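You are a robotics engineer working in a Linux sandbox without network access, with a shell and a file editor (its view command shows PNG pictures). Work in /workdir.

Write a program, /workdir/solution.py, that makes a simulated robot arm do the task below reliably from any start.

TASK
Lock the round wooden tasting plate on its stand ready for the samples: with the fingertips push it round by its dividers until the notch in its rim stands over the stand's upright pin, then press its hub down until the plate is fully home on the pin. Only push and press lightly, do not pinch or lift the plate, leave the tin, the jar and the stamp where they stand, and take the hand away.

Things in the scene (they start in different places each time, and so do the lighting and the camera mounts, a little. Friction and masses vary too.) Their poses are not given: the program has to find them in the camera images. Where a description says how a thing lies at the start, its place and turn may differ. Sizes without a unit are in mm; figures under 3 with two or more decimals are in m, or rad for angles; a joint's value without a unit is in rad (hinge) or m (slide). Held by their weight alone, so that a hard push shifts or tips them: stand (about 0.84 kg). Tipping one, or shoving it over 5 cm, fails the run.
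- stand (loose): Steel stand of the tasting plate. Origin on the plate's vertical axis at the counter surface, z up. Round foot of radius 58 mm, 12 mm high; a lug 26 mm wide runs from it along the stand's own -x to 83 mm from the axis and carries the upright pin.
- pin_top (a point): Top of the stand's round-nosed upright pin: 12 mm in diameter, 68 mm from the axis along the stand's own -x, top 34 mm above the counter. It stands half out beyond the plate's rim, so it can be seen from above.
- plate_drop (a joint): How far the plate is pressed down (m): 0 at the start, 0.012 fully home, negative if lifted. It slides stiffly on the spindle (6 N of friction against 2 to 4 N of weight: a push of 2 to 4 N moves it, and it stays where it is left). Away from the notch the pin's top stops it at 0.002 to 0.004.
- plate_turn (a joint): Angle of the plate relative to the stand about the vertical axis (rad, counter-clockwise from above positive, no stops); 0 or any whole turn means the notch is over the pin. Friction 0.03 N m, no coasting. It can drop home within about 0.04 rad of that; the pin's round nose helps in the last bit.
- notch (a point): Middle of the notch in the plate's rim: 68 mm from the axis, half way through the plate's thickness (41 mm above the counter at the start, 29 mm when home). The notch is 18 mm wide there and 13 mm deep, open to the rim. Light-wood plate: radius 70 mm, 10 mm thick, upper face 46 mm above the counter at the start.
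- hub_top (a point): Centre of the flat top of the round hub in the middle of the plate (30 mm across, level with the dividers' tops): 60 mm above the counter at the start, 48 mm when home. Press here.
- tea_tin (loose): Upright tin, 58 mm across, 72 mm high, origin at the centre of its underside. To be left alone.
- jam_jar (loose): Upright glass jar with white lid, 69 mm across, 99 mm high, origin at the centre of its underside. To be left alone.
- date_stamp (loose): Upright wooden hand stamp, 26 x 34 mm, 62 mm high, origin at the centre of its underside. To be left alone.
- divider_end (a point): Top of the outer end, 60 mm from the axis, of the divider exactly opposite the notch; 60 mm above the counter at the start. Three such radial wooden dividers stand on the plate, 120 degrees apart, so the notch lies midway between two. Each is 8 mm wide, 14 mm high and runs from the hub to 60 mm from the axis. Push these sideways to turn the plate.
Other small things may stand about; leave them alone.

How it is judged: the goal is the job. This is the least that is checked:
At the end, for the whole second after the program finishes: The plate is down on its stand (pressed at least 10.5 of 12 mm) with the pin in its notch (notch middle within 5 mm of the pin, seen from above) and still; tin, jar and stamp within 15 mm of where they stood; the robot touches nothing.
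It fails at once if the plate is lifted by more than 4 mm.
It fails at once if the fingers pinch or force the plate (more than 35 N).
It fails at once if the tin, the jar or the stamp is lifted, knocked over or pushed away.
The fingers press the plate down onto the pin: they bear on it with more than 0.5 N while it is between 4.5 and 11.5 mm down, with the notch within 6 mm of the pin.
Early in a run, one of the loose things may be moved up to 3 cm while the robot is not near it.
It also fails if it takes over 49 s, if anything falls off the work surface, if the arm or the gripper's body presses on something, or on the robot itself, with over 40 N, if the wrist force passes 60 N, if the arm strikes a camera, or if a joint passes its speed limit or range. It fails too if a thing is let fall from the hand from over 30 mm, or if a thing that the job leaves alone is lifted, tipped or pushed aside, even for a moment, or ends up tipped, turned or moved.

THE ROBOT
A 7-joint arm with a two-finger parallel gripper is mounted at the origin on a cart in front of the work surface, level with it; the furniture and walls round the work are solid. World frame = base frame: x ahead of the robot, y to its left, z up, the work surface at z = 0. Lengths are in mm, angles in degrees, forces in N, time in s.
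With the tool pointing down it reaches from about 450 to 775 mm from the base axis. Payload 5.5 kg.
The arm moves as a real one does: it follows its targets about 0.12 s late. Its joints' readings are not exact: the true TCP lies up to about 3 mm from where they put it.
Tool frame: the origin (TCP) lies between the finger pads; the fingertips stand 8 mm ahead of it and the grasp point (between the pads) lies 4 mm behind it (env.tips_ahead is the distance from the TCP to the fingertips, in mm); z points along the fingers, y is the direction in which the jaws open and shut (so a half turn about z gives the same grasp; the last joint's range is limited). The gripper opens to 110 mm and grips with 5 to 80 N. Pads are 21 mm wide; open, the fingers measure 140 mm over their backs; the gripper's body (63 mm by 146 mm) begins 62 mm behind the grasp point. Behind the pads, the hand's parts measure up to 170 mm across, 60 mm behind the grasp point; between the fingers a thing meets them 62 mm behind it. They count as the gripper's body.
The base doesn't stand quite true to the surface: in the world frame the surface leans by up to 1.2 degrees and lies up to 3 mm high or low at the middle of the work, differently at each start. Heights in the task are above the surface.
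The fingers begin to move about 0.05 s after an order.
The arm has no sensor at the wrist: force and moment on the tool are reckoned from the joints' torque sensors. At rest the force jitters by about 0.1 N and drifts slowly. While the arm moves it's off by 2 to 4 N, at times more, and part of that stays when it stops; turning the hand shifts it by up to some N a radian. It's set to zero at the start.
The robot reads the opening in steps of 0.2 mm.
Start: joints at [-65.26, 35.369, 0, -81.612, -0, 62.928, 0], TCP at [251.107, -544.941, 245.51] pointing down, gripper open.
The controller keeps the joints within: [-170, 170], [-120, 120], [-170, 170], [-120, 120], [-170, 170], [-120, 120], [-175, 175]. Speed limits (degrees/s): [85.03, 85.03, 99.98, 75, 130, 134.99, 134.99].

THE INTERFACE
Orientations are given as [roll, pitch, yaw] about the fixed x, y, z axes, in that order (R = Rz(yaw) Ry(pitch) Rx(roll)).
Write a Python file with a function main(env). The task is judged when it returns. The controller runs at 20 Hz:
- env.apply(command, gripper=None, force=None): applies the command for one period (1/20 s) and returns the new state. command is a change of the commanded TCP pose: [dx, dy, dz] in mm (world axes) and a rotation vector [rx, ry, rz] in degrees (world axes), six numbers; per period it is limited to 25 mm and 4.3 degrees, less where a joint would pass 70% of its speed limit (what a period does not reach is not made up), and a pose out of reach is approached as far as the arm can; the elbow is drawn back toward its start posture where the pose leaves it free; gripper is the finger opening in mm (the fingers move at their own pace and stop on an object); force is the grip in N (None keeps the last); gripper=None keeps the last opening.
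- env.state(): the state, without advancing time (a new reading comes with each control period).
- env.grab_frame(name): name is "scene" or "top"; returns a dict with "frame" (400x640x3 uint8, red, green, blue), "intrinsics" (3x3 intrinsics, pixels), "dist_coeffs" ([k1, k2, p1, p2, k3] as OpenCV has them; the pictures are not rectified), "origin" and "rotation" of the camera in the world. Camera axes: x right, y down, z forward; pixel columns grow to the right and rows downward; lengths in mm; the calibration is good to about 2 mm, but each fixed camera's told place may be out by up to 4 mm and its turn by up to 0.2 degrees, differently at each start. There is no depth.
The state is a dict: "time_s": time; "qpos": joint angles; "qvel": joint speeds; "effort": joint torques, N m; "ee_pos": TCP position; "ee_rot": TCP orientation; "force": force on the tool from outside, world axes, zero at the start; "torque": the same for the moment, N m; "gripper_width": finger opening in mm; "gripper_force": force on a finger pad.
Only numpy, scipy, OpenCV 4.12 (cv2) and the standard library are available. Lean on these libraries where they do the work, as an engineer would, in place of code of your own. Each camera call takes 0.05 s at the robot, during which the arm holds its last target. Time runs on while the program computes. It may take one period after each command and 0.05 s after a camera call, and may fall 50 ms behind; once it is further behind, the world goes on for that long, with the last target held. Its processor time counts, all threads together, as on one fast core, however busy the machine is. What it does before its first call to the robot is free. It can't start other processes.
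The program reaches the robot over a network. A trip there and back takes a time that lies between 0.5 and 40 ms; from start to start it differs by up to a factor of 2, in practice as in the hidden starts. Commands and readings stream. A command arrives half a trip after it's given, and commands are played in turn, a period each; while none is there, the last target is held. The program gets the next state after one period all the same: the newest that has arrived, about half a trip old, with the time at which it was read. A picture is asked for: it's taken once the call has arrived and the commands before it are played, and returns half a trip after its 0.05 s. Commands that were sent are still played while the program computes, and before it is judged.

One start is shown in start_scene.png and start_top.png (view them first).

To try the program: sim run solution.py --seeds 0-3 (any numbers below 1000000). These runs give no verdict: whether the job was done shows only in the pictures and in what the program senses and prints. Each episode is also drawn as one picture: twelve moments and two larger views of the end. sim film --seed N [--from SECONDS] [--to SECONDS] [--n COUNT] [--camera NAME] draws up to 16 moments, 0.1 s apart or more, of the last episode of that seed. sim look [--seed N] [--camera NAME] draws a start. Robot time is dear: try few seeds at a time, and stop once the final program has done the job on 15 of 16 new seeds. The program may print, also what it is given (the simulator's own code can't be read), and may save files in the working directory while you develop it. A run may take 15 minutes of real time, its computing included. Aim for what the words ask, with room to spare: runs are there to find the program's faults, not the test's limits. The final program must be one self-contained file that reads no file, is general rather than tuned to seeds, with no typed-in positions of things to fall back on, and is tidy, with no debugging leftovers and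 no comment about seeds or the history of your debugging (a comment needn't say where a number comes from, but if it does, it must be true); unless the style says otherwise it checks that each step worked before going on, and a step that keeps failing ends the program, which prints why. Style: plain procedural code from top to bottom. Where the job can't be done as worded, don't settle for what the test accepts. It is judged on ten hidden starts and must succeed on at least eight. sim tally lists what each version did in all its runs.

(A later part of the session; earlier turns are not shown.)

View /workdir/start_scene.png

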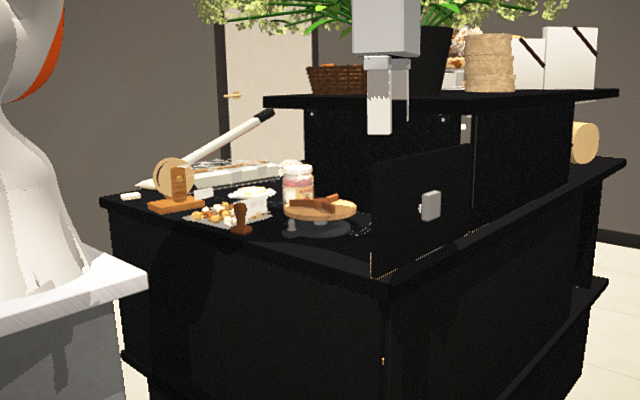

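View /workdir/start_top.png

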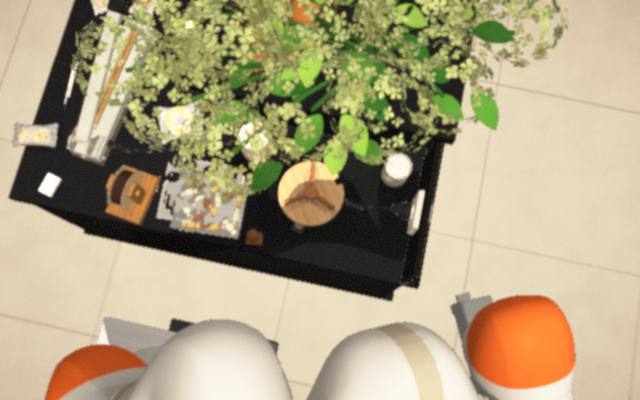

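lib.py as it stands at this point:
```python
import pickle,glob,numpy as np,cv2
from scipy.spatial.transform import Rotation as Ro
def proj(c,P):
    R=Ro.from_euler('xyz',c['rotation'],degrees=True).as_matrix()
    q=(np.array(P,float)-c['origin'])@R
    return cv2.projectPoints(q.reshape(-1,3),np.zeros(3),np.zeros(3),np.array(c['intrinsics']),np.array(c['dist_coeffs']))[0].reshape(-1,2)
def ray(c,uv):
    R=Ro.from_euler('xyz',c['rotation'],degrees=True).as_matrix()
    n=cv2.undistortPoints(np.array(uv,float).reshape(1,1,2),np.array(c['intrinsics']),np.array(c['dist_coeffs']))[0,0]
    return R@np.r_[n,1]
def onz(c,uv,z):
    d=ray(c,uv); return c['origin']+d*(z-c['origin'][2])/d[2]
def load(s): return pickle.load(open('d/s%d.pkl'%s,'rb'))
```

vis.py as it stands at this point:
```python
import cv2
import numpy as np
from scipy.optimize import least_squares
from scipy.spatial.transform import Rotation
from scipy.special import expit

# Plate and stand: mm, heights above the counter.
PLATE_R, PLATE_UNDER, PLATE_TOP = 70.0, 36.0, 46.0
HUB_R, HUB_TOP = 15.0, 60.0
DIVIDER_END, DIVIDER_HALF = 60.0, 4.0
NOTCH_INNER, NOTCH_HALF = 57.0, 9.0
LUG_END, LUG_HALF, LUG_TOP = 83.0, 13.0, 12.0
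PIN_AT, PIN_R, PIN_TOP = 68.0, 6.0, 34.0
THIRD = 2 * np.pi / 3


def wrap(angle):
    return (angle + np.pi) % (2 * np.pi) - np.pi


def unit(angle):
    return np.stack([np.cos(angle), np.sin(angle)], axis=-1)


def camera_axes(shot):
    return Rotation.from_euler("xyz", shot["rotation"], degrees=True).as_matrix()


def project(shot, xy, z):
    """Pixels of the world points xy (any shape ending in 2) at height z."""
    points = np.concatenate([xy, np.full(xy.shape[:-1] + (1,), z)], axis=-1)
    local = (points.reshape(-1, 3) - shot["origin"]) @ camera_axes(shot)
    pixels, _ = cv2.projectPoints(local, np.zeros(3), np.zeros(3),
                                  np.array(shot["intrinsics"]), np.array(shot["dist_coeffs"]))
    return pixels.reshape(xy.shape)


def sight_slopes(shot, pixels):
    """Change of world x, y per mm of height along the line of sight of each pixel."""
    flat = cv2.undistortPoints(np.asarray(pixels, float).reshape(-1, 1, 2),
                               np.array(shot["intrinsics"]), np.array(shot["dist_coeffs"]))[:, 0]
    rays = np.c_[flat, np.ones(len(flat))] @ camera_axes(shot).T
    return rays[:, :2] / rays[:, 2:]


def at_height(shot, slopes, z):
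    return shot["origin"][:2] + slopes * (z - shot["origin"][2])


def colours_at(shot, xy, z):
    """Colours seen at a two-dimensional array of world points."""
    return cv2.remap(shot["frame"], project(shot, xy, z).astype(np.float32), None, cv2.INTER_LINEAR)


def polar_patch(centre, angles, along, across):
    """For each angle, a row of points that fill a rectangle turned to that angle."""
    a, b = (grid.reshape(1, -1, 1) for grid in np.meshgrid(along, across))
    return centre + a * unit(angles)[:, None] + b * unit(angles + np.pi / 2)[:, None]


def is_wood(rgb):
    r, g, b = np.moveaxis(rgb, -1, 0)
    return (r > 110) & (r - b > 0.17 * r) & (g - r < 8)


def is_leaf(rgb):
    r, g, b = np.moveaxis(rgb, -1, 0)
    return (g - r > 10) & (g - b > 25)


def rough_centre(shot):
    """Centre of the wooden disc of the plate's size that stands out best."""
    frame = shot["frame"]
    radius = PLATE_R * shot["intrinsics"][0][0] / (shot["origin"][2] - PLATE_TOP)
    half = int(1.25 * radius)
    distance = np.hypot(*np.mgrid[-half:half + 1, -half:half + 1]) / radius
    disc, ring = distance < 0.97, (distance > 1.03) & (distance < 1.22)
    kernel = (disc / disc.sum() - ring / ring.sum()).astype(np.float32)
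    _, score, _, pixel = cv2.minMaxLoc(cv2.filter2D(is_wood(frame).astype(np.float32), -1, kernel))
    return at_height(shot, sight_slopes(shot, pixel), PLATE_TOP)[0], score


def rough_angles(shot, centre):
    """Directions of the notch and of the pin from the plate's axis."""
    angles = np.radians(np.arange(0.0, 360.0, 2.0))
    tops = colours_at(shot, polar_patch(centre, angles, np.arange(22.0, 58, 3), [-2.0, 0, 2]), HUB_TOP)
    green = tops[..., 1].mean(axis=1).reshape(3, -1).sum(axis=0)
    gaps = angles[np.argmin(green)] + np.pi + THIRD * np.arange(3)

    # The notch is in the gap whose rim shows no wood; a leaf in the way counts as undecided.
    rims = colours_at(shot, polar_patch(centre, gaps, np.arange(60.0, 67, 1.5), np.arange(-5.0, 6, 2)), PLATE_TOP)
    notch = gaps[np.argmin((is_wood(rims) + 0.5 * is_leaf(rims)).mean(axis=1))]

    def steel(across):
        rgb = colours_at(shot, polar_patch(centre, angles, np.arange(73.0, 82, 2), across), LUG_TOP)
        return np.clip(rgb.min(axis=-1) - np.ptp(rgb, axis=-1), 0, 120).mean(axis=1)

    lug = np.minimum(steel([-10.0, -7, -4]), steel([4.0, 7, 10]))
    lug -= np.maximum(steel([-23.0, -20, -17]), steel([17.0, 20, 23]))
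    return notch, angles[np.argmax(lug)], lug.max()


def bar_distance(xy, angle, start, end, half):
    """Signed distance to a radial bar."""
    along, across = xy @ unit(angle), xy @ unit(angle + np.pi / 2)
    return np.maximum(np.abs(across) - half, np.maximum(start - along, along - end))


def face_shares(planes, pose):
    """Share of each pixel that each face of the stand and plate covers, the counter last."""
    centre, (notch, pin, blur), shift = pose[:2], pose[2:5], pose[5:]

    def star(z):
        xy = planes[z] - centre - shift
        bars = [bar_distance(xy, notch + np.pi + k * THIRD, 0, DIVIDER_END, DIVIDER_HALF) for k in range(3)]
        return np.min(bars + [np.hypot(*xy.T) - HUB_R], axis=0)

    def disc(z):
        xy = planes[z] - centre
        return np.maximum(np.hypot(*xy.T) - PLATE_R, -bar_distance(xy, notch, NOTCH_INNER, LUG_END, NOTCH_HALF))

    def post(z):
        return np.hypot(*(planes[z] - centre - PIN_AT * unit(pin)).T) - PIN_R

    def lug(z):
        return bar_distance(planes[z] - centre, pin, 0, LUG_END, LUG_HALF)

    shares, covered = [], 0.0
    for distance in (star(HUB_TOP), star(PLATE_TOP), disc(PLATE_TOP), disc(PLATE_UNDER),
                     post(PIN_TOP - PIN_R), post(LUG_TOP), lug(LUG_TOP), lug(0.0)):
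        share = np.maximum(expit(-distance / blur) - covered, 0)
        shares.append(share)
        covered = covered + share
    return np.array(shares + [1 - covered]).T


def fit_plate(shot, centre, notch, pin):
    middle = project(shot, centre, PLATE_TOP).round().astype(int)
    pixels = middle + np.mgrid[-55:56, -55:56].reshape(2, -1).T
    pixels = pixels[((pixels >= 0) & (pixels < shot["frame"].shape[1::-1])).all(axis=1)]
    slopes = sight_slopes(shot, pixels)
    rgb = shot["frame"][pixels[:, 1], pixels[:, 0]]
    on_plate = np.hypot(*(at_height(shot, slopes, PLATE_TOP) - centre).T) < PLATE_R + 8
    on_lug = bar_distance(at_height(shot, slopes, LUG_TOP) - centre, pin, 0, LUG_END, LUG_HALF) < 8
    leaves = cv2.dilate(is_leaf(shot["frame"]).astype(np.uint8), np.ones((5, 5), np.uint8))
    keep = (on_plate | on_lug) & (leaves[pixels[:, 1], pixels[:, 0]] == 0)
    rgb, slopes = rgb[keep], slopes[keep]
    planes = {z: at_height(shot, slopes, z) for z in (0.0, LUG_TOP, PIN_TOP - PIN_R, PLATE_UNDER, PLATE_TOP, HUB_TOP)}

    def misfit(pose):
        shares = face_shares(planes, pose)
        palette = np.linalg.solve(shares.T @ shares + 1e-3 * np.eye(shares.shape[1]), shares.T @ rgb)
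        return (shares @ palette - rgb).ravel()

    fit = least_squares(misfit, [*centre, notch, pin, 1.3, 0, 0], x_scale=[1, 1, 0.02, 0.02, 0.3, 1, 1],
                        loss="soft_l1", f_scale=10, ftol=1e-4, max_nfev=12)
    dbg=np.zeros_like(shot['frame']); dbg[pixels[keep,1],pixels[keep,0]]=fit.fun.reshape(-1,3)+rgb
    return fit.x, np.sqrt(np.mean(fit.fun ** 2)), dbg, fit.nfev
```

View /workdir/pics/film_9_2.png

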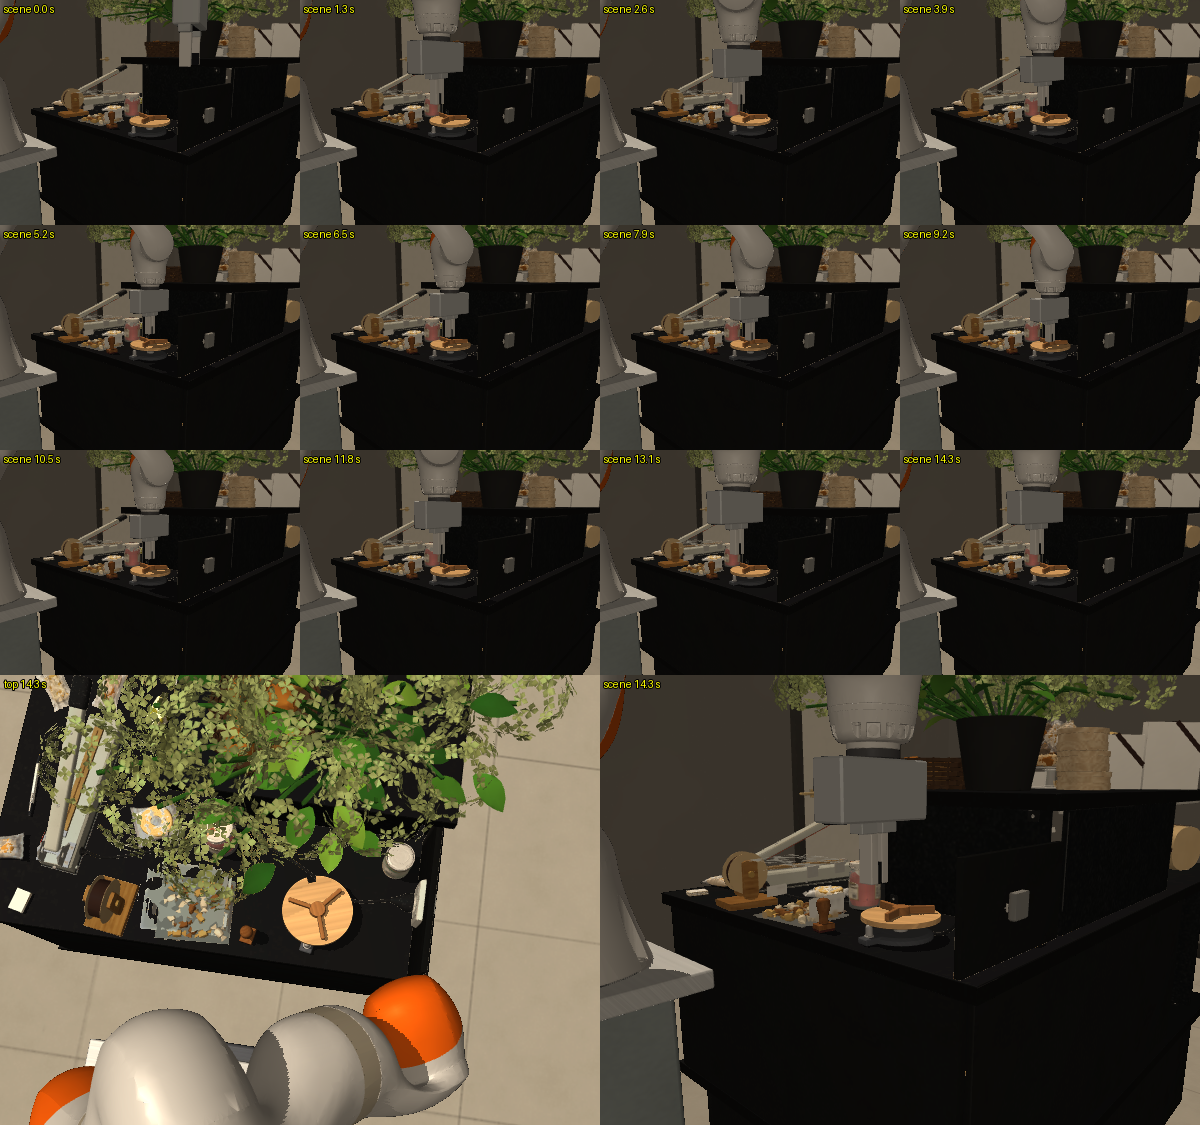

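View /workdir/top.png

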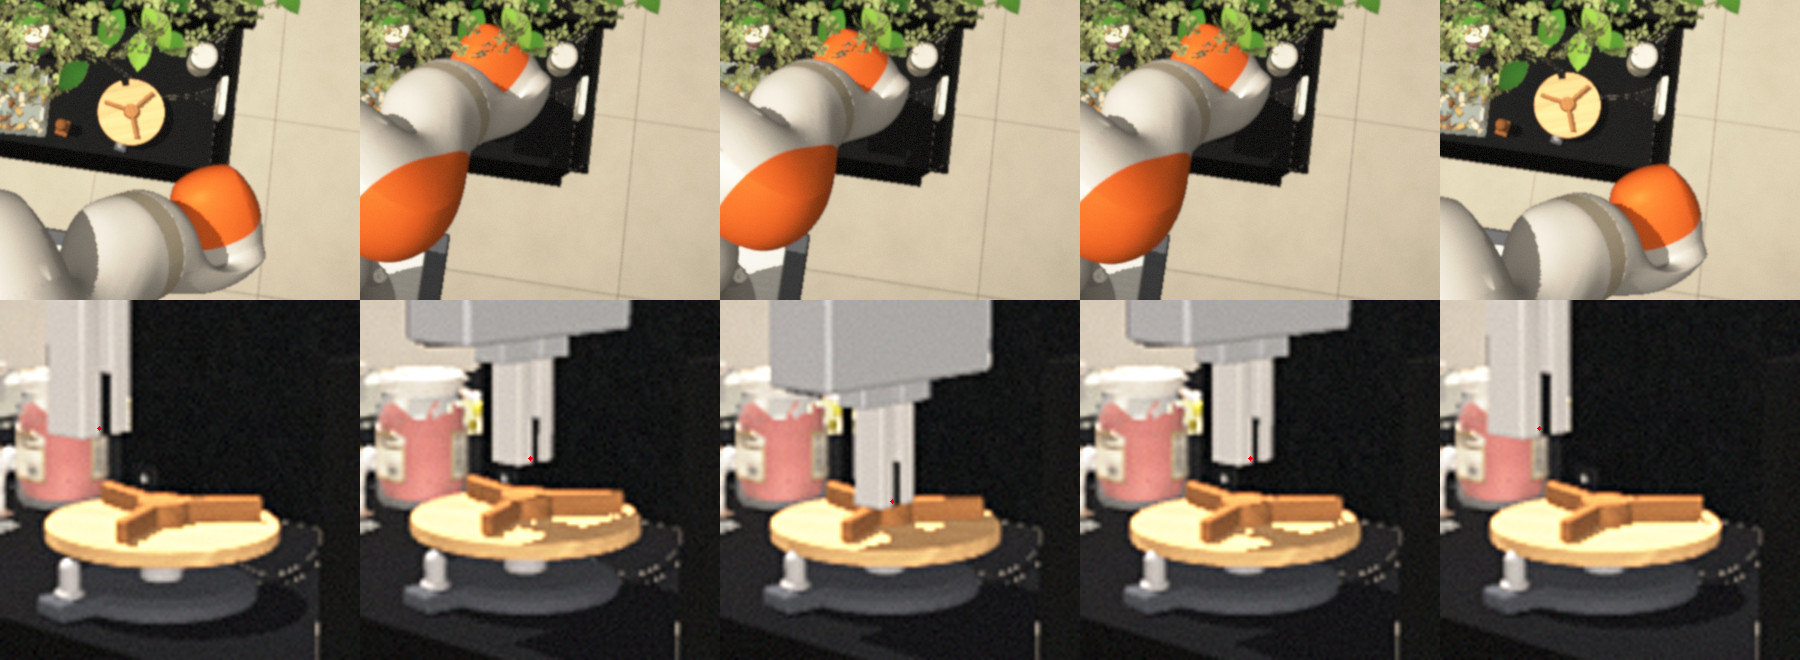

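```bash
cd /workdir; python3 -c "
from lib import *
log,sh=pickle.load(open('d/probe.pkl','rb'))
t,s,st=sh[1]
g=lambda im:(255*(im/255)**.5).astype(np.uint8)[:,:,::-1]
a=cv2.resize(g(s['frame'])[30:230,240:520],None,fx=4,fy=4,interpolation=cv2.INTER_CUBIC)
def mark(im,c,P,o,k,col):
    for u,v in (proj(c,P)-o+.5)*k: cv2.circle(im,(int(u),int(v)),2,col,-1)
p=st['ee_pos']
mark(a,s,[p+[x,y,z] for x in(-73,73) for y in(-31.5,31.5) for z in (66,140)],[240,30],4,(0,0,255))
t=sh[0][0]
b=cv2.resize(g(t['frame'])[50:250,220:500],None,fx=4,fy=4,interpolation=cv2.INTER_CUBIC)
for im,c,o in((a,s,[240,30]),(b,t,[220,50])):
    mark(im,c,[[590,y,z] for y in range(-470,0,20) for z in (255,235)][::1 if im is a else 2],o,4,(0,255,0))
    mark(im,c,[[x,-445,165] for x in range(340,640,20)],o,4,(255,0,0))
cv2.imwrite('top.png',np.vstack([a,b]))
"
```

View /workdir/top.png

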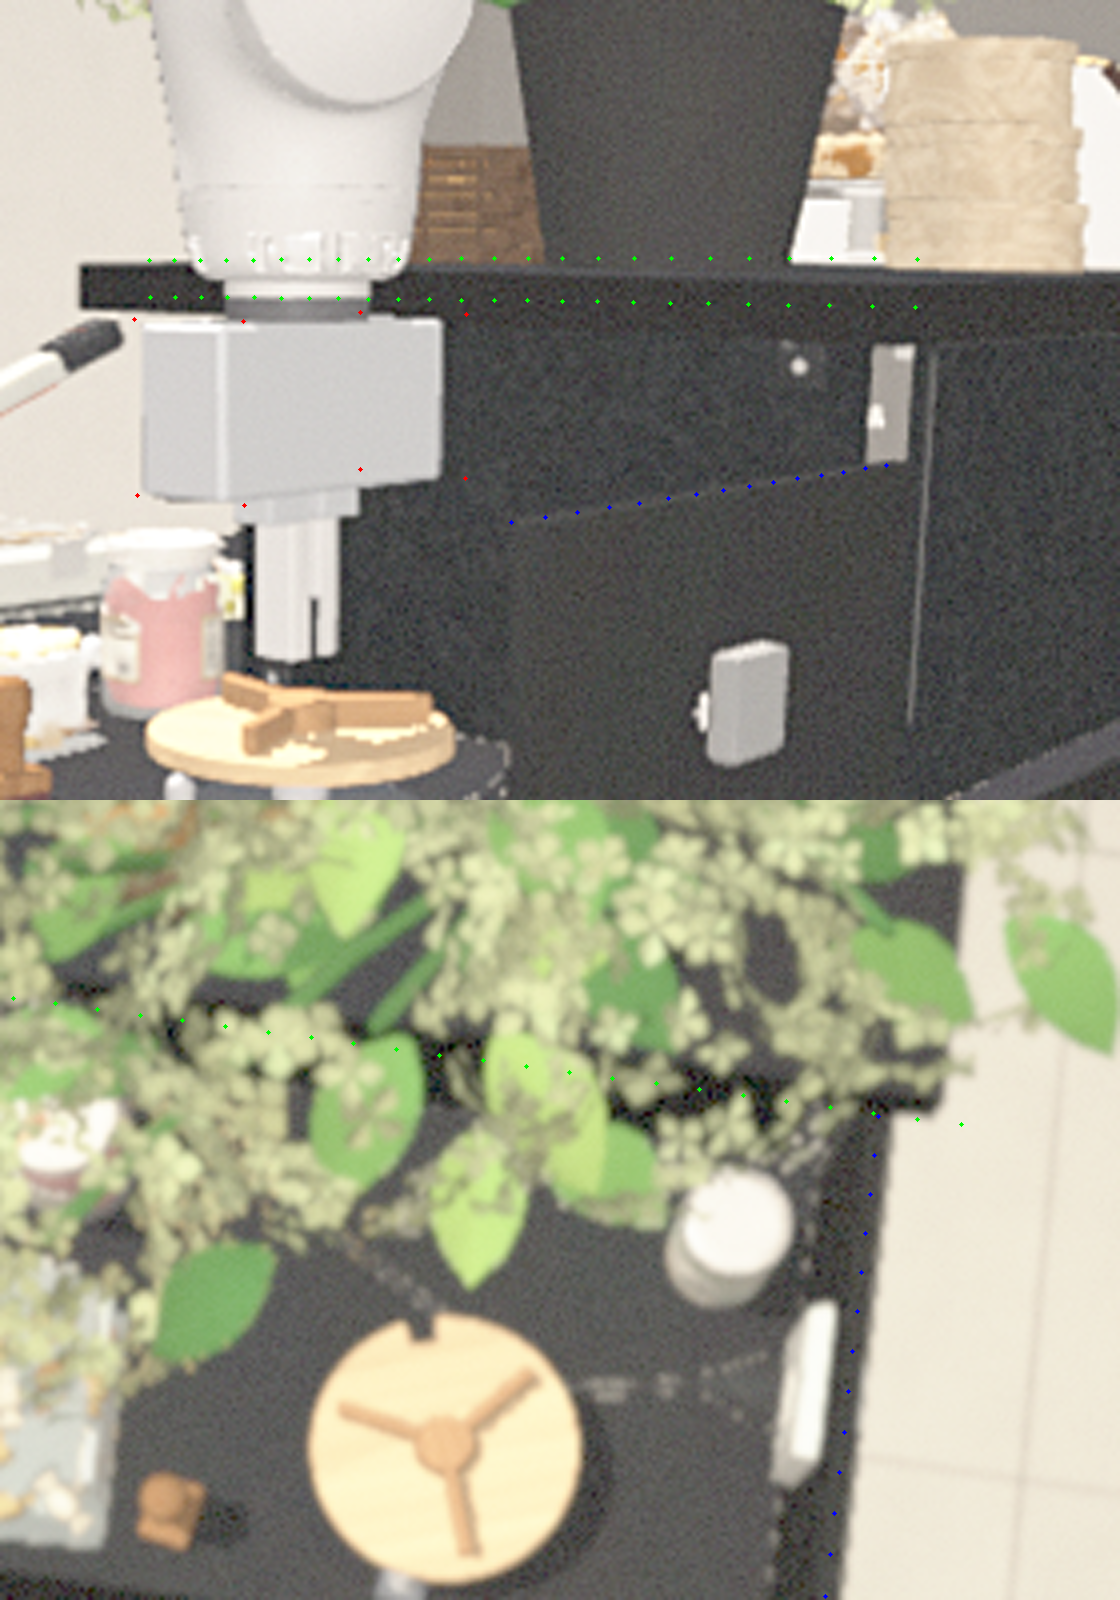

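```bash
cd /workdir; cat > solution.py <<'E'
"""Turn the tasting plate until its notch is over the stand's pin, then press it home.

The top camera measures the plate and the pin while the hand is parked out of its view.
The shut fingers feel for the height of the hub, push the dividers round in arcs, and press
the hub once a fresh picture shows the notch over the pin. Lengths in mm, angles in rad.
"""
import cv2
import numpy as np
from scipy.optimize import least_squares
from scipy.spatial.transform import Rotation
from scipy.special import expit

# Plate and stand; heights are above the counter, with the plate up.
PLATE_R, PLATE_UNDER, PLATE_TOP = 70.0, 36.0, 46.0
HUB_R, HUB_TOP = 15.0, 60.0
DIVIDER_END, DIVIDER_HALF = 60.0, 4.0
NOTCH_INNER, NOTCH_HALF = 57.0, 9.0
LUG_END, LUG_HALF, LUG_TOP = 83.0, 13.0, 12.0
PIN_AT, PIN_R, PIN_TOP = 68.0, 6.0, 34.0
FULL_DROP = 12.0
THIRD = 2 * np.pi / 3

# The hand points down with its long side along x, which keeps it off the counter's side panel.
HAND_TURN = Rotation.from_euler("xyz", [180, 0, 90], degrees=True)
FINGERS_HALF = np.array([15.0, 10.5])    # footprint of the shut fingers along x and y
PARK = np.array([215.0, -440.0, 140.0])  # off the counter, leaving both cameras a view of the plate
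PERIOD = 0.05
TRAVEL_SPEED, HOP_SPEED, LOWER_SPEED, PUSH_SPEED = 320.0, 140.0, 35.0, 55.0
BUMP_FORCE = 12.0

# Turning.
HOVER = 13.0                      # fingertips above the dividers between pushes
PUSH_DEPTH = 7.5                  # fingertips below the dividers' tops during a push
PUSH_RADIUS = 42.0
RUN_UP = 0.4                      # the fingers come down this far behind the divider
SWEEP = np.radians([-58, 122])    # where a divider may be pushed, from -x in the sense of the push;
                                  # this keeps the hand on the near side, away from the shelf
FIRST_SHORTFALL = 0.12            # left to do until a push has shown the hand-to-camera offset
ALIGNED, LOCKED = 0.025, 0.065    # notch-to-pin angle allowed before and after pressing

# Touching and pressing.
TOUCH_FORCE, PRESS_FORCE = 1.5, 7.0
PAST_PIN_NOSE = 8.5               # a firm stop below this drop can only be the plate's seat
MAX_ROUNDS, LAST_ROUND_START = 7, 41.0


class StepFailed(Exception):
    """A step went wrong; the message says how."""


def wrap(angle):
    return (angle + np.pi) % (2 * np.pi) - np.pi


def unit(angle):
    return np.stack([np.cos(angle), np.sin(angle)], axis=-1)


# ---------------------------------------------------------------- cameras

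def grab(env, name):
    """A camera's calibration with the mean of two of its frames."""
    shot = dict(env.grab_frame(name))
    shot["frame"] = (shot["frame"].astype(np.float32) + env.grab_frame(name)["frame"]) / 2
    for key in ("intrinsics", "dist_coeffs", "origin"):
        shot[key] = np.array(shot[key], float)
    shot["axes"] = Rotation.from_euler("xyz", shot["rotation"], degrees=True).as_matrix()
    return shot


def project(shot, xy, z):
    """Pixels of the world points xy (any shape ending in 2) at height z."""
    points = np.concatenate([xy, np.full(xy.shape[:-1] + (1,), z)], axis=-1)
    local = (points.reshape(-1, 3) - shot["origin"]) @ shot["axes"]
    pixels, _ = cv2.projectPoints(local, np.zeros(3), np.zeros(3), shot["intrinsics"], shot["dist_coeffs"])
    return pixels.reshape(xy.shape)


def back_project(shot, pixels, z):
    """World x, y of the points at height z that are seen at the pixels."""
    pixels = np.asarray(pixels, float).reshape(-1, 1, 2)
    flat = cv2.undistortPoints(pixels, shot["intrinsics"], shot["dist_coeffs"])[:, 0]
    rays = np.c_[flat, np.ones(len(flat))] @ shot["axes"].T
    return shot["origin"][:2] + rays[:, :2] / rays[:, 2:] * (z - shot["origin"][2])


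def sample_patches(shot, centre, angles, along, across, z):
    """For each angle, a row of the colours in a level rectangle turned to it about the centre."""
    a, b = (grid.reshape(1, -1, 1) for grid in np.meshgrid(along, across))
    points = centre + a * unit(angles)[:, None] + b * unit(angles + np.pi / 2)[:, None]
    return cv2.remap(shot["frame"], project(shot, points, z).astype(np.float32), None, cv2.INTER_LINEAR)


def is_wood(rgb):
    r, g, b = np.moveaxis(rgb, -1, 0)
    return (r > 110) & (r - b > 0.17 * r) & (g - r < 8)


def is_leaf(rgb):
    r, g, b = np.moveaxis(rgb, -1, 0)
    return (g - r > 10) & (g - b > 25)


# ---------------------------------------------------------------- finding the plate

def rough_centre(shot):
    """Centre of the wooden disc of the plate's size that stands out best."""
    radius = PLATE_R * shot["intrinsics"][0, 0] / (shot["origin"][2] - PLATE_TOP)
    half = int(1.25 * radius)
    distance = np.hypot(*np.mgrid[-half:half + 1, -half:half + 1]) / radius
    disc, ring = distance < 0.97, (distance > 1.03) & (distance < 1.22)
    kernel = (disc / disc.sum() - ring / ring.sum()).astype(np.float32)
    _, score, _, pixel = cv2.minMaxLoc(cv2.filter2D(is_wood(shot["frame"]).astype(np.float32), -1, kernel))
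    if score < 0.5:
        raise StepFailed("the plate is not to be seen")
    return back_project(shot, pixel, PLATE_TOP)[0]


def rough_notch(shot, centre):
    """Direction of the notch: the gap between the darker dividers whose rim shows no wood."""
    angles = np.radians(np.arange(0, 360, 2))
    tops = sample_patches(shot, centre, angles, np.arange(22, 58, 3), [-2, 0, 2], HUB_TOP)
    brightness = tops[..., 1].mean(axis=1).reshape(3, -1).sum(axis=0)
    gaps = angles[np.argmin(brightness)] + np.pi + THIRD * np.arange(3)
    rims = sample_patches(shot, centre, gaps, [60, 62, 64, 66], np.arange(-5, 6, 2), PLATE_TOP)
    covered = is_wood(rims) + 0.5 * is_leaf(rims)    # a leaf may be hiding the notch
    return gaps[np.argmin(covered.mean(axis=1))]


def rough_pin(shot, centre):
    """Direction of the pin: a grey patch of the lug's width just beyond the rim."""
    angles = np.radians(np.arange(0, 360, 2))

    def greyness(across):
        rgb = sample_patches(shot, centre, angles, np.arange(73, 82, 2), across, LUG_TOP)
        return np.clip(rgb.min(axis=-1) - np.ptp(rgb, axis=-1), 0, 120).mean(axis=1)

    contrast = (np.minimum(greyness([-10, -7, -4]), greyness([4, 7, 10]))
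                - np.maximum(greyness([-23, -20, -17]), greyness([17, 20, 23])))
    if contrast.max() < 12:
        raise StepFailed("the stand's lug and pin are not to be seen")
    return angles[np.argmax(contrast)]


def bar_distance(xy, angle, start, end, half_width):
    """Signed distance to a radial bar."""
    along, across = xy @ unit(angle), xy @ unit(angle + np.pi / 2)
    return np.maximum(np.abs(across) - half_width, np.maximum(start - along, along - end))


def face_shares(levels, pose):
    """Share of each pixel covered by each face of the plate and the stand, and last by the counter.

    The dividers may shift as a whole, so that their shadows do not pull on the angle.
    """
    centre, (notch, pin, blur), shift = pose[:2], pose[2:5], pose[5:]

    def dividers(xy):
        bars = [bar_distance(xy - shift, notch + np.pi + k * THIRD, 0, DIVIDER_END, DIVIDER_HALF) for k in range(3)]
        return np.min(bars + [np.hypot(*(xy - shift).T) - HUB_R], axis=0)

    def disc(xy):
        return np.maximum(np.hypot(*xy.T) - PLATE_R, -bar_distance(xy, notch, NOTCH_INNER, LUG_END, NOTCH_HALF))

    def post(xy):
        return np.hypot(*(xy - PIN_AT * unit(pin)).T) - PIN_R

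    def lug(xy):
        return bar_distance(xy, pin, 0, LUG_END, LUG_HALF)

    hub_top, plate_top, plate_under, pin_nose, lug_top, counter = levels - centre
    shares, covered = [], 0.0
    for distance in (dividers(hub_top), dividers(plate_top), disc(plate_top), disc(plate_under),
                     post(pin_nose), post(lug_top), lug(lug_top), lug(counter)):
        shares.append(np.maximum(expit(-distance / blur) - covered, 0))
        covered = covered + shares[-1]
    return np.column_stack(shares + [1 - covered])


def fit_plate(shot, centre, notch, pin, drop):
    """Refine centre, notch and pin by fitting a blurred drawing of plate and stand to the picture."""
    leaves = cv2.dilate(is_leaf(shot["frame"]).astype(np.uint8), np.ones((5, 5), np.uint8))
    pixels = project(shot, centre, PLATE_TOP).round().astype(int) + np.mgrid[-55:56, -55:56].reshape(2, -1).T
    pixels = pixels[((pixels >= 0) & (pixels < leaves.shape[::-1])).all(axis=1)]
    on_plate = np.hypot(*(back_project(shot, pixels, PLATE_TOP - drop) - centre).T) < PLATE_R + 8
    on_lug = bar_distance(back_project(shot, pixels, LUG_TOP) - centre, pin, 0, LUG_END, LUG_HALF) < 8
    pixels = pixels[(on_plate | on_lug) & (leaves[pixels[:, 1], pixels[:, 0]] == 0)]
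    heights = (HUB_TOP - drop, PLATE_TOP - drop, PLATE_UNDER - drop, PIN_TOP - PIN_R, LUG_TOP, 0.0)
    levels = np.array([back_project(shot, pixels, z) for z in heights])
    rgb = shot["frame"][pixels[:, 1], pixels[:, 0]].astype(float)

    def misfit(pose):
        shares = face_shares(levels, pose)
        palette = np.linalg.solve(shares.T @ shares + 1e-3 * np.eye(shares.shape[1]), shares.T @ rgb)
        return (shares @ palette - rgb).ravel()

    fit = least_squares(misfit, [*centre, notch, pin, 1.3, 0, 0], x_scale=[1, 1, 0.02, 0.02, 0.3, 1, 1],
                        loss="soft_l1", f_scale=10, ftol=1e-4, max_nfev=12)
    if np.median(np.abs(fit.fun)) > 20:
        raise StepFailed("what the top camera sees does not match the plate")
    return fit.x[:2], fit.x[2], fit.x[3]


def measure_plate(env, drop):
    """The plate's centre and the directions of its notch and of the pin."""
    shot = grab(env, "top")
    centre = rough_centre(shot)
    return fit_plate(shot, centre, rough_notch(shot, centre), rough_pin(shot, centre), drop)


def stand_has_moved(before, after, centre):
    """Whether the stand and the plate's near rim have shifted between two scene pictures."""
    rim = centre + PLATE_R * unit(np.linspace(0, 2 * np.pi, 36))
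    left, _ = project(before, rim, PLATE_TOP).min(axis=0).astype(int) - 4
    right, bottom = project(before, rim, 0.0).max(axis=0).astype(int) + 4
    top = int(project(before, centre, PLATE_TOP)[1])
    margin = 24
    # Capping the brightness hides the arm's shadow on the plate.
    old, new = (np.minimum(shot["frame"][..., 0], 130) for shot in (before, after))
    match = cv2.matchTemplate(new[top - margin:bottom + margin, left - margin:right + margin],
                              old[top:bottom, left:right], cv2.TM_CCOEFF_NORMED)
    return cv2.minMaxLoc(match)[3] != (margin, margin)


# ---------------------------------------------------------------- moving
# `target` is the commanded TCP position; step() and settle() keep it up to date in place.

def step(env, target, point, turn=(0, 0, 0)):
    state = env.apply([*(point - target), *turn], gripper=0, force=20)
    target[:] = point
    return state


def settle(env, target):
    """Wait until the arm has caught up with its target."""
    for _ in range(12):
        state = step(env, target, target)
        if np.linalg.norm(state["ee_pos"] - target) < 0.25:
            return state
    if np.linalg.norm(state["ee_pos"] - target) > 1.0:
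        target[:] = state["ee_pos"]
    return state


def follow(env, target, points, speed, turn=np.zeros(3), bump=BUMP_FORCE):
    """Run through the points with a smooth start and stop; back off if the hand meets something."""
    path = np.vstack([target, points])
    run = np.r_[0, np.cumsum(np.linalg.norm(np.diff(path, axis=0), axis=1))]
    pace = np.convolve(np.ones(int(run[-1] / speed / PERIOD) + 1), np.hanning(7)[1:-1])
    pace /= pace.sum()
    rest = env.state()["force"]
    for share, done in zip(pace, np.cumsum(pace)):
        point = np.array([np.interp(done * run[-1], run, column) for column in path.T])
        state = step(env, target, point, share * turn)
        if np.linalg.norm(state["force"] - rest) > bump:
            step(env, target, state["ee_pos"] + [0, 0, 3])
            raise StepFailed("the hand met something on its way")


def park(env, target):
    """Lift the fingers clear of the plate and go to the parking pose."""
    clear = HUB_TOP + env.tips_ahead + 6
    if target[2] < clear:
        follow(env, target, [*target[:2], clear + HOVER], HOP_SPEED, bump=np.inf)
    turn = HAND_TURN * Rotation.from_euler("xyz", env.state()["ee_rot"], degrees=True).inv()
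    follow(env, target, PARK, TRAVEL_SPEED, turn.as_rotvec(degrees=True))
    settle(env, target)


# ---------------------------------------------------------------- working on the plate

def feel_hub(env, target):
    """Creep down until the fingertips just touch the hub; return the TCP's height there."""
    nominal = HUB_TOP + env.tips_ahead
    follow(env, target, [*target[:2], nominal + 11], LOWER_SPEED)
    forces, heights = [], []
    while target[2] > nominal - 13:
        state = step(env, target, target - [0, 0, 0.3])
        forces.append(state["force"][2])
        heights.append(state["ee_pos"][2])
        if len(forces) > 6 and min(forces[-2:]) - np.median(forces[-10:-3]) > TOUCH_FORCE:
            step(env, target, state["ee_pos"] + [0, 0, 1.5])
            follow(env, target, [*target[:2], heights[-2] + HOVER], HOP_SPEED)
            return heights[-2]
    raise StepFailed("the fingers did not find the hub")


def contact_point(divider, sense):
    """TCP x, y from the plate's axis when the fingers just bear on a divider to turn it in that sense."""
    ahead = sense * unit(divider + np.pi / 2)
    return PUSH_RADIUS * unit(divider) - (DIVIDER_HALF + np.abs(ahead) @ FINGERS_HALF) * ahead


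def plan_pushes(notch, turn, last_divider):
    """Pushes, as (first, last) directions of a divider, that together turn the plate by `turn`."""
    sense, left, pushes = np.sign(turn), abs(turn), []
    while left > 1e-3:
        dividers = notch + np.pi + THIRD * np.arange(3)
        room = SWEEP[1] - wrap(sense * (dividers - np.pi))
        room[room > np.ptp(SWEEP)] = 0
        if room.max() >= left:    # finish near the last push, where the hand's offset is known best
            chosen = np.argmin(np.where(room >= left, np.abs(wrap(dividers + sense * left - last_divider)), np.inf))
        else:
            chosen = np.argmax(room)
        angle = min(left, room[chosen])
        pushes.append((dividers[chosen], dividers[chosen] + sense * angle))
        notch, left = notch + sense * angle, left - angle
    return pushes


def push_path(axis, first, last):
    """TCP x, y along a push, from the start of its run-up."""
    sense = np.sign(last - first)
    return np.array([axis + contact_point(angle, sense) for angle in np.linspace(first - sense * RUN_UP, last, 60)])


def push_divider(env, target, path, hub_z):
    """Come down behind a divider, push it along the path, and rise clear of it."""
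    high, low = hub_z + HOVER, hub_z - PUSH_DEPTH
    follow(env, target, [*path[0], high], HOP_SPEED)
    follow(env, target, [*path[0], low], LOWER_SPEED)
    follow(env, target, np.c_[path, np.full(len(path), low)], PUSH_SPEED)
    if np.linalg.norm(settle(env, target)["ee_pos"][:2] - path[-1]) > 2:
        raise StepFailed("the hand did not reach the end of its push")
    back = (path[-2] - path[-1]) / np.linalg.norm(path[-2] - path[-1])
    follow(env, target, [[*(path[-1] + 2 * back), low], [*(path[-1] + 4 * back), high]], HOP_SPEED)


def offset_change(axis, last, sense, notch):
    """How far the hand's idea of the axis must move to explain where a push really left its divider."""
    dividers = notch + np.pi + THIRD * np.arange(3)
    reached = dividers[np.argmin(np.abs(wrap(dividers - last)))]
    across = unit(reached + np.pi / 2)
    miss = (contact_point(last, sense) - contact_point(reached, sense)) @ across
    if abs(miss) > 14:
        raise StepFailed("the plate did not follow the push")
    return miss * across


def press_hub(env, target, hub_z):
    """Press the hub down to a firm stop and let go; return how far down the stop was."""
    follow(env, target, [*target[:2], hub_z + 3], LOWER_SPEED)
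    state = settle(env, target)
    rest = state["force"][2]
    while state["force"][2] - rest < PRESS_FORCE and target[2] > hub_z - FULL_DROP - 5:
        state = step(env, target, target - [0, 0, 0.4 if target[2] > hub_z - 9 else 0.2])
    for _ in range(4):
        state = step(env, target, target)
    follow(env, target, [*target[:2], hub_z + HOVER], HOP_SPEED, bump=np.inf)
    if state["force"][2] - rest < PRESS_FORCE / 2:
        raise StepFailed("the press met no firm stop")
    return hub_z - state["ee_pos"][2]


def main(env):
    target = np.array(env.state()["ee_pos"], float)
    hub_z = None            # TCP height with the fingertips on the hub, plate up
    offset = np.zeros(2)    # the plate's axis as the arm has it, less as the camera has it
    last_push = None        # (last direction of the divider, sense) of the push not yet checked
    last_divider = np.pi
    calibrated = False
    drop = 0.0
    trouble = "the notch is not yet over the pin"

    for _ in range(MAX_ROUNDS):
        try:
            # Look from the parking pose.
            park(env, target)
            side_view = grab(env, "scene")
            centre, notch, pin = measure_plate(env, drop)
            turn = wrap(pin - notch)
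            print(f"{env.state()['time_s']:.1f} s: notch {np.degrees(turn):.1f} degrees from the pin")
            if drop > PAST_PIN_NOSE:
                if abs(turn) < LOCKED:
                    print(f"Done: the plate is home on the pin, pressed down {drop:.1f} mm.")
                    return
                hub_z, drop = None, 0.0
                raise StepFailed("the plate felt home, but its notch is not at the pin")
            if env.state()["time_s"] > LAST_ROUND_START:
                break

            # Learn the hand's offset from where the last push left the plate.
            if last_push:
                (last_divider, sense), last_push = last_push, None
                offset += offset_change(centre, last_divider, sense, notch)
                calibrated = True
            axis = centre + offset

            pushes = []
            if abs(turn) > ALIGNED:
                shortfall = 0.0 if calibrated else min(FIRST_SHORTFALL, abs(turn) / 2)
                pushes = plan_pushes(notch, turn - np.sign(turn) * shortfall, last_divider)
            paths = [push_path(axis, first, last) for first, last in pushes]

            # Go over the plate, and make sure that it is still where it was seen.
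            over = paths[0][0] if paths and hub_z is not None else axis
            follow(env, target, [*over, HUB_TOP + env.tips_ahead + HOVER + 4], TRAVEL_SPEED)
            settle(env, target)
            if stand_has_moved(side_view, grab(env, "scene"), centre):
                raise StepFailed("the stand was moved")
            if hub_z is None:
                hub_z = feel_hub(env, target)

            # Turn the plate or, if it is lined up, press it home.
            if pushes:
                for path in paths:
                    push_divider(env, target, path, hub_z - drop)
                last_push = (pushes[-1][1], np.sign(turn))
            else:
                drop = press_hub(env, target, hub_z)
                if drop <= PAST_PIN_NOSE:
                    raise StepFailed(f"the plate stopped on the pin, {drop:.1f} mm down")
        except StepFailed as failure:
            trouble = str(failure)
            print(f"{env.state()['time_s']:.1f} s: {trouble}")

    park(env, target)
    print(f"Giving up: {trouble}.")
E
cat > dev_tail.py <<'E'

import pickle as _p
_main=main
def main(env):
    log=[];shots=[];ev=[]
    class W:
        tips_ahead=env.tips_ahead
        def state(s): return env.state()
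        def apply(s,*a,**k):
            st=env.apply(*a,**k); log.append((tag[0],st)); return st
        def grab_frame(s,n):
            f=env.grab_frame(n); shots.append((n,env.state()['time_s'],f)); return f
    tag=['']
    def wrapf(name,show):
        f=globals()[name]
        def g(*a,**k):
            old=tag[0];tag[0]=name
            try: r=f(*a,**k)
            finally: tag[0]=old
            ev.append((name,env.state()['time_s'],r))
            if show: print('   ',name,[np.round(x,2) for x in r] if isinstance(r,tuple) else np.round(r,2))
            return r
        globals()[name]=g
    for n,s in (('feel_hub',1),('press_hub',1),('push_divider',0),('measure_plate',1),('offset_change',1),('plan_pushes',1)): wrapf(n,s)
    try: _main(W())
    finally:
        c=[e for e in ev if e[0]=='measure_plate']
        key='%.0f_%.0f'%tuple(shots[0][2]['origin'][:2]*-10)
        print('    key',key,'minq4 %.1f'%min(s['qpos'][3] for _,s in log))
        _p.dump((log,shots,ev),open('/workdir/d/run_%s.pkl'%key,'wb'))
E
cat solution.py dev_tail.py > dev.py; sim run dev.py --seeds 0-3
```

```text
seed 0: ran (27.59 s, 0.41 s of it while the program computed)
  peaks (forces smoothed over 0.04 s; joint_speed as a share of its limit): {'wrist_N': 19.69, 'joint_speed': 0.66}
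  printed:
        measure_plate [array([ 502.83, -253.11]), np.float64(7.21), np.float64(2.54)]
    1.3 s: notch 92.2 degrees from the pin
        plan_pushes [[10.35 11.55]
     [15.74 16.03]]
        feel_hub 71.05
        measure_plate [array([ 504.86, -272.06]), np.float64(8.62), np.float64(2.55)]
    13.4 s: notch 12.4 degrees from the pin
        offset_change [ 0.59 -2.36]
        plan_pushes [[15.95 16.17]]
        measure_plate [array([ 503.78, -273.92]), np.float64(8.85), np.float64(2.57)]
    19.0 s: notch 0.2 degrees from the pin
        offset_change [-0.2   0.39]
        press_hub 12.25
        measure_plate [array([ 504.04, -273.79]), np.float64(8.85), np.float64(2.57)]
    26.3 s: notch 0.3 degrees from the pin
    Done: the plate is home on the pin, pressed down 12.3 mm.
        key 2276_8615 minq4 -108.5
seed 1: ran (27.41 s, 0.37 s of it while the program computed)
  peaks (forces smoothed over 0.04 s; joint_speed as a share of its limit): {'wrist_N': 19.23, 'joint_speed': 0.66}
  printed:
        measure_plate [array([ 458.18, -292.96]), np.float64(5.85), np.float64(3.63)]
    1.3 s: notch -127.5 degrees from the pin
        plan_pushes [[8.99 7.3 ]
     [9.39 8.98]]
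        feel_hub 69.25
        measure_plate [array([ 480.83, -302.43]), np.float64(3.68), np.float64(3.62)]
    13.9 s: notch -3.3 degrees from the pin
        offset_change [-1.12 -1.99]
        plan_pushes [[8.91 8.85]]
        measure_plate [array([ 480.81, -302.41]), np.float64(3.62), np.float64(3.62)]
    19.1 s: notch -0.1 degrees from the pin
        offset_change [0.12 0.19]
        press_hub 12.35
        measure_plate [array([ 480.89, -302.44]), np.float64(3.62), np.float64(3.62)]
    26.1 s: notch -0.1 degrees from the pin
    Done: the plate is home on the pin, pressed down 12.3 mm.
        key 2080_8406 minq4 -107.7
seed 2: ran (42.41 s, 0.62 s of it while the program computed)
  peaks (forces smoothed over 0.04 s; joint_speed as a share of its limit): {'wrist_N': 18.34, 'joint_speed': 0.66}
  printed:
        measure_plate [array([ 448.8 , -254.21]), np.float64(6.61), np.float64(2.96)]
    1.3 s: notch 150.6 degrees from the pin
        plan_pushes [[ 9.75 11.55]
     [15.74 16.45]]
    2.8 s: the stand was moved
        measure_plate [array([ 463.62, -243.95]), np.float64(6.61), np.float64(2.96)]
    4.5 s: notch 150.5 degrees from the pin
        plan_pushes [[ 9.76 11.55]
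     [15.74 16.45]]
        feel_hub 67.73
        measure_plate [array([ 461.64, -248.37]), np.float64(9.04), np.float64(3.0)]
    17.8 s: notch 13.9 degrees from the pin
        offset_change [ 1.84 -2.35]
        plan_pushes [[16.37 16.62]]
        measure_plate [array([ 461.42, -248.91]), np.float64(9.35), np.float64(3.0)]
    23.2 s: notch -3.7 degrees from the pin
        offset_change [-2.21  1.5 ]
        plan_pushes [[16.68 16.62]]
        measure_plate [array([ 461.42, -248.92]), np.float64(9.32), np.float64(3.0)]
    28.6 s: notch -1.9 degrees from the pin
        offset_change [-1.11  0.81]
        plan_pushes [[16.65 16.62]]
        measure_plate [array([ 461.41, -248.94]), np.float64(9.28), np.float64(3.0)]
    34.0 s: notch 0.2 degrees from the pin
        offset_change [ 0.03 -0.03]
        press_hub 12.17
        measure_plate [array([ 461.74, -248.74]), np.float64(9.28), np.float64(3.01)]
    41.1 s: notch 0.5 degrees from the pin
    Done: the plate is home on the pin, pressed down 12.2 mm.
        key 2326_8642 minq4 -110.6
seed 3: ran (24.28 s, 0.41 s of it while the program computed)
  peaks (forces smoothed over 0.04 s; joint_speed as a share of its limit): {'wrist_N': 18.59, 'joint_speed': 0.66}
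  printed:
        measure_plate [array([ 429.92, -287.28]), np.float64(4.4), np.float64(3.24)]
    1.3 s: notch -66.5 degrees from the pin
        plan_pushes [[9.64 8.6 ]]
        feel_hub 65.31
        measure_plate [array([ 450.69, -295.28]), np.float64(3.42), np.float64(3.24)]
    10.8 s: notch -10.4 degrees from the pin
        offset_change [1.73 1.8 ]
        plan_pushes [[8.66 8.48]]
        measure_plate [array([ 450.7 , -295.12]), np.float64(3.25), np.float64(3.23)]
    16.0 s: notch -0.8 degrees from the pin
        offset_change [0.21 0.15]
        press_hub 11.87
        measure_plate [array([ 450.98, -295.1 ]), np.float64(3.25), np.float64(3.23)]
    23.0 s: notch -0.8 degrees from the pin
    Done: the plate is home on the pin, pressed down 11.9 mm.
        key 2279_8509 minq4 -110.8
seed 0 drawn, picture: /workdir/pics/film_13_0.png
seed 1 drawn, picture: /workdir/pics/film_13_1.png
seed 2 drawn, picture: /workdir/pics/film_13_2.png
seed 3 drawn, picture: /workdir/pics/film_13_3.png
4 run
```

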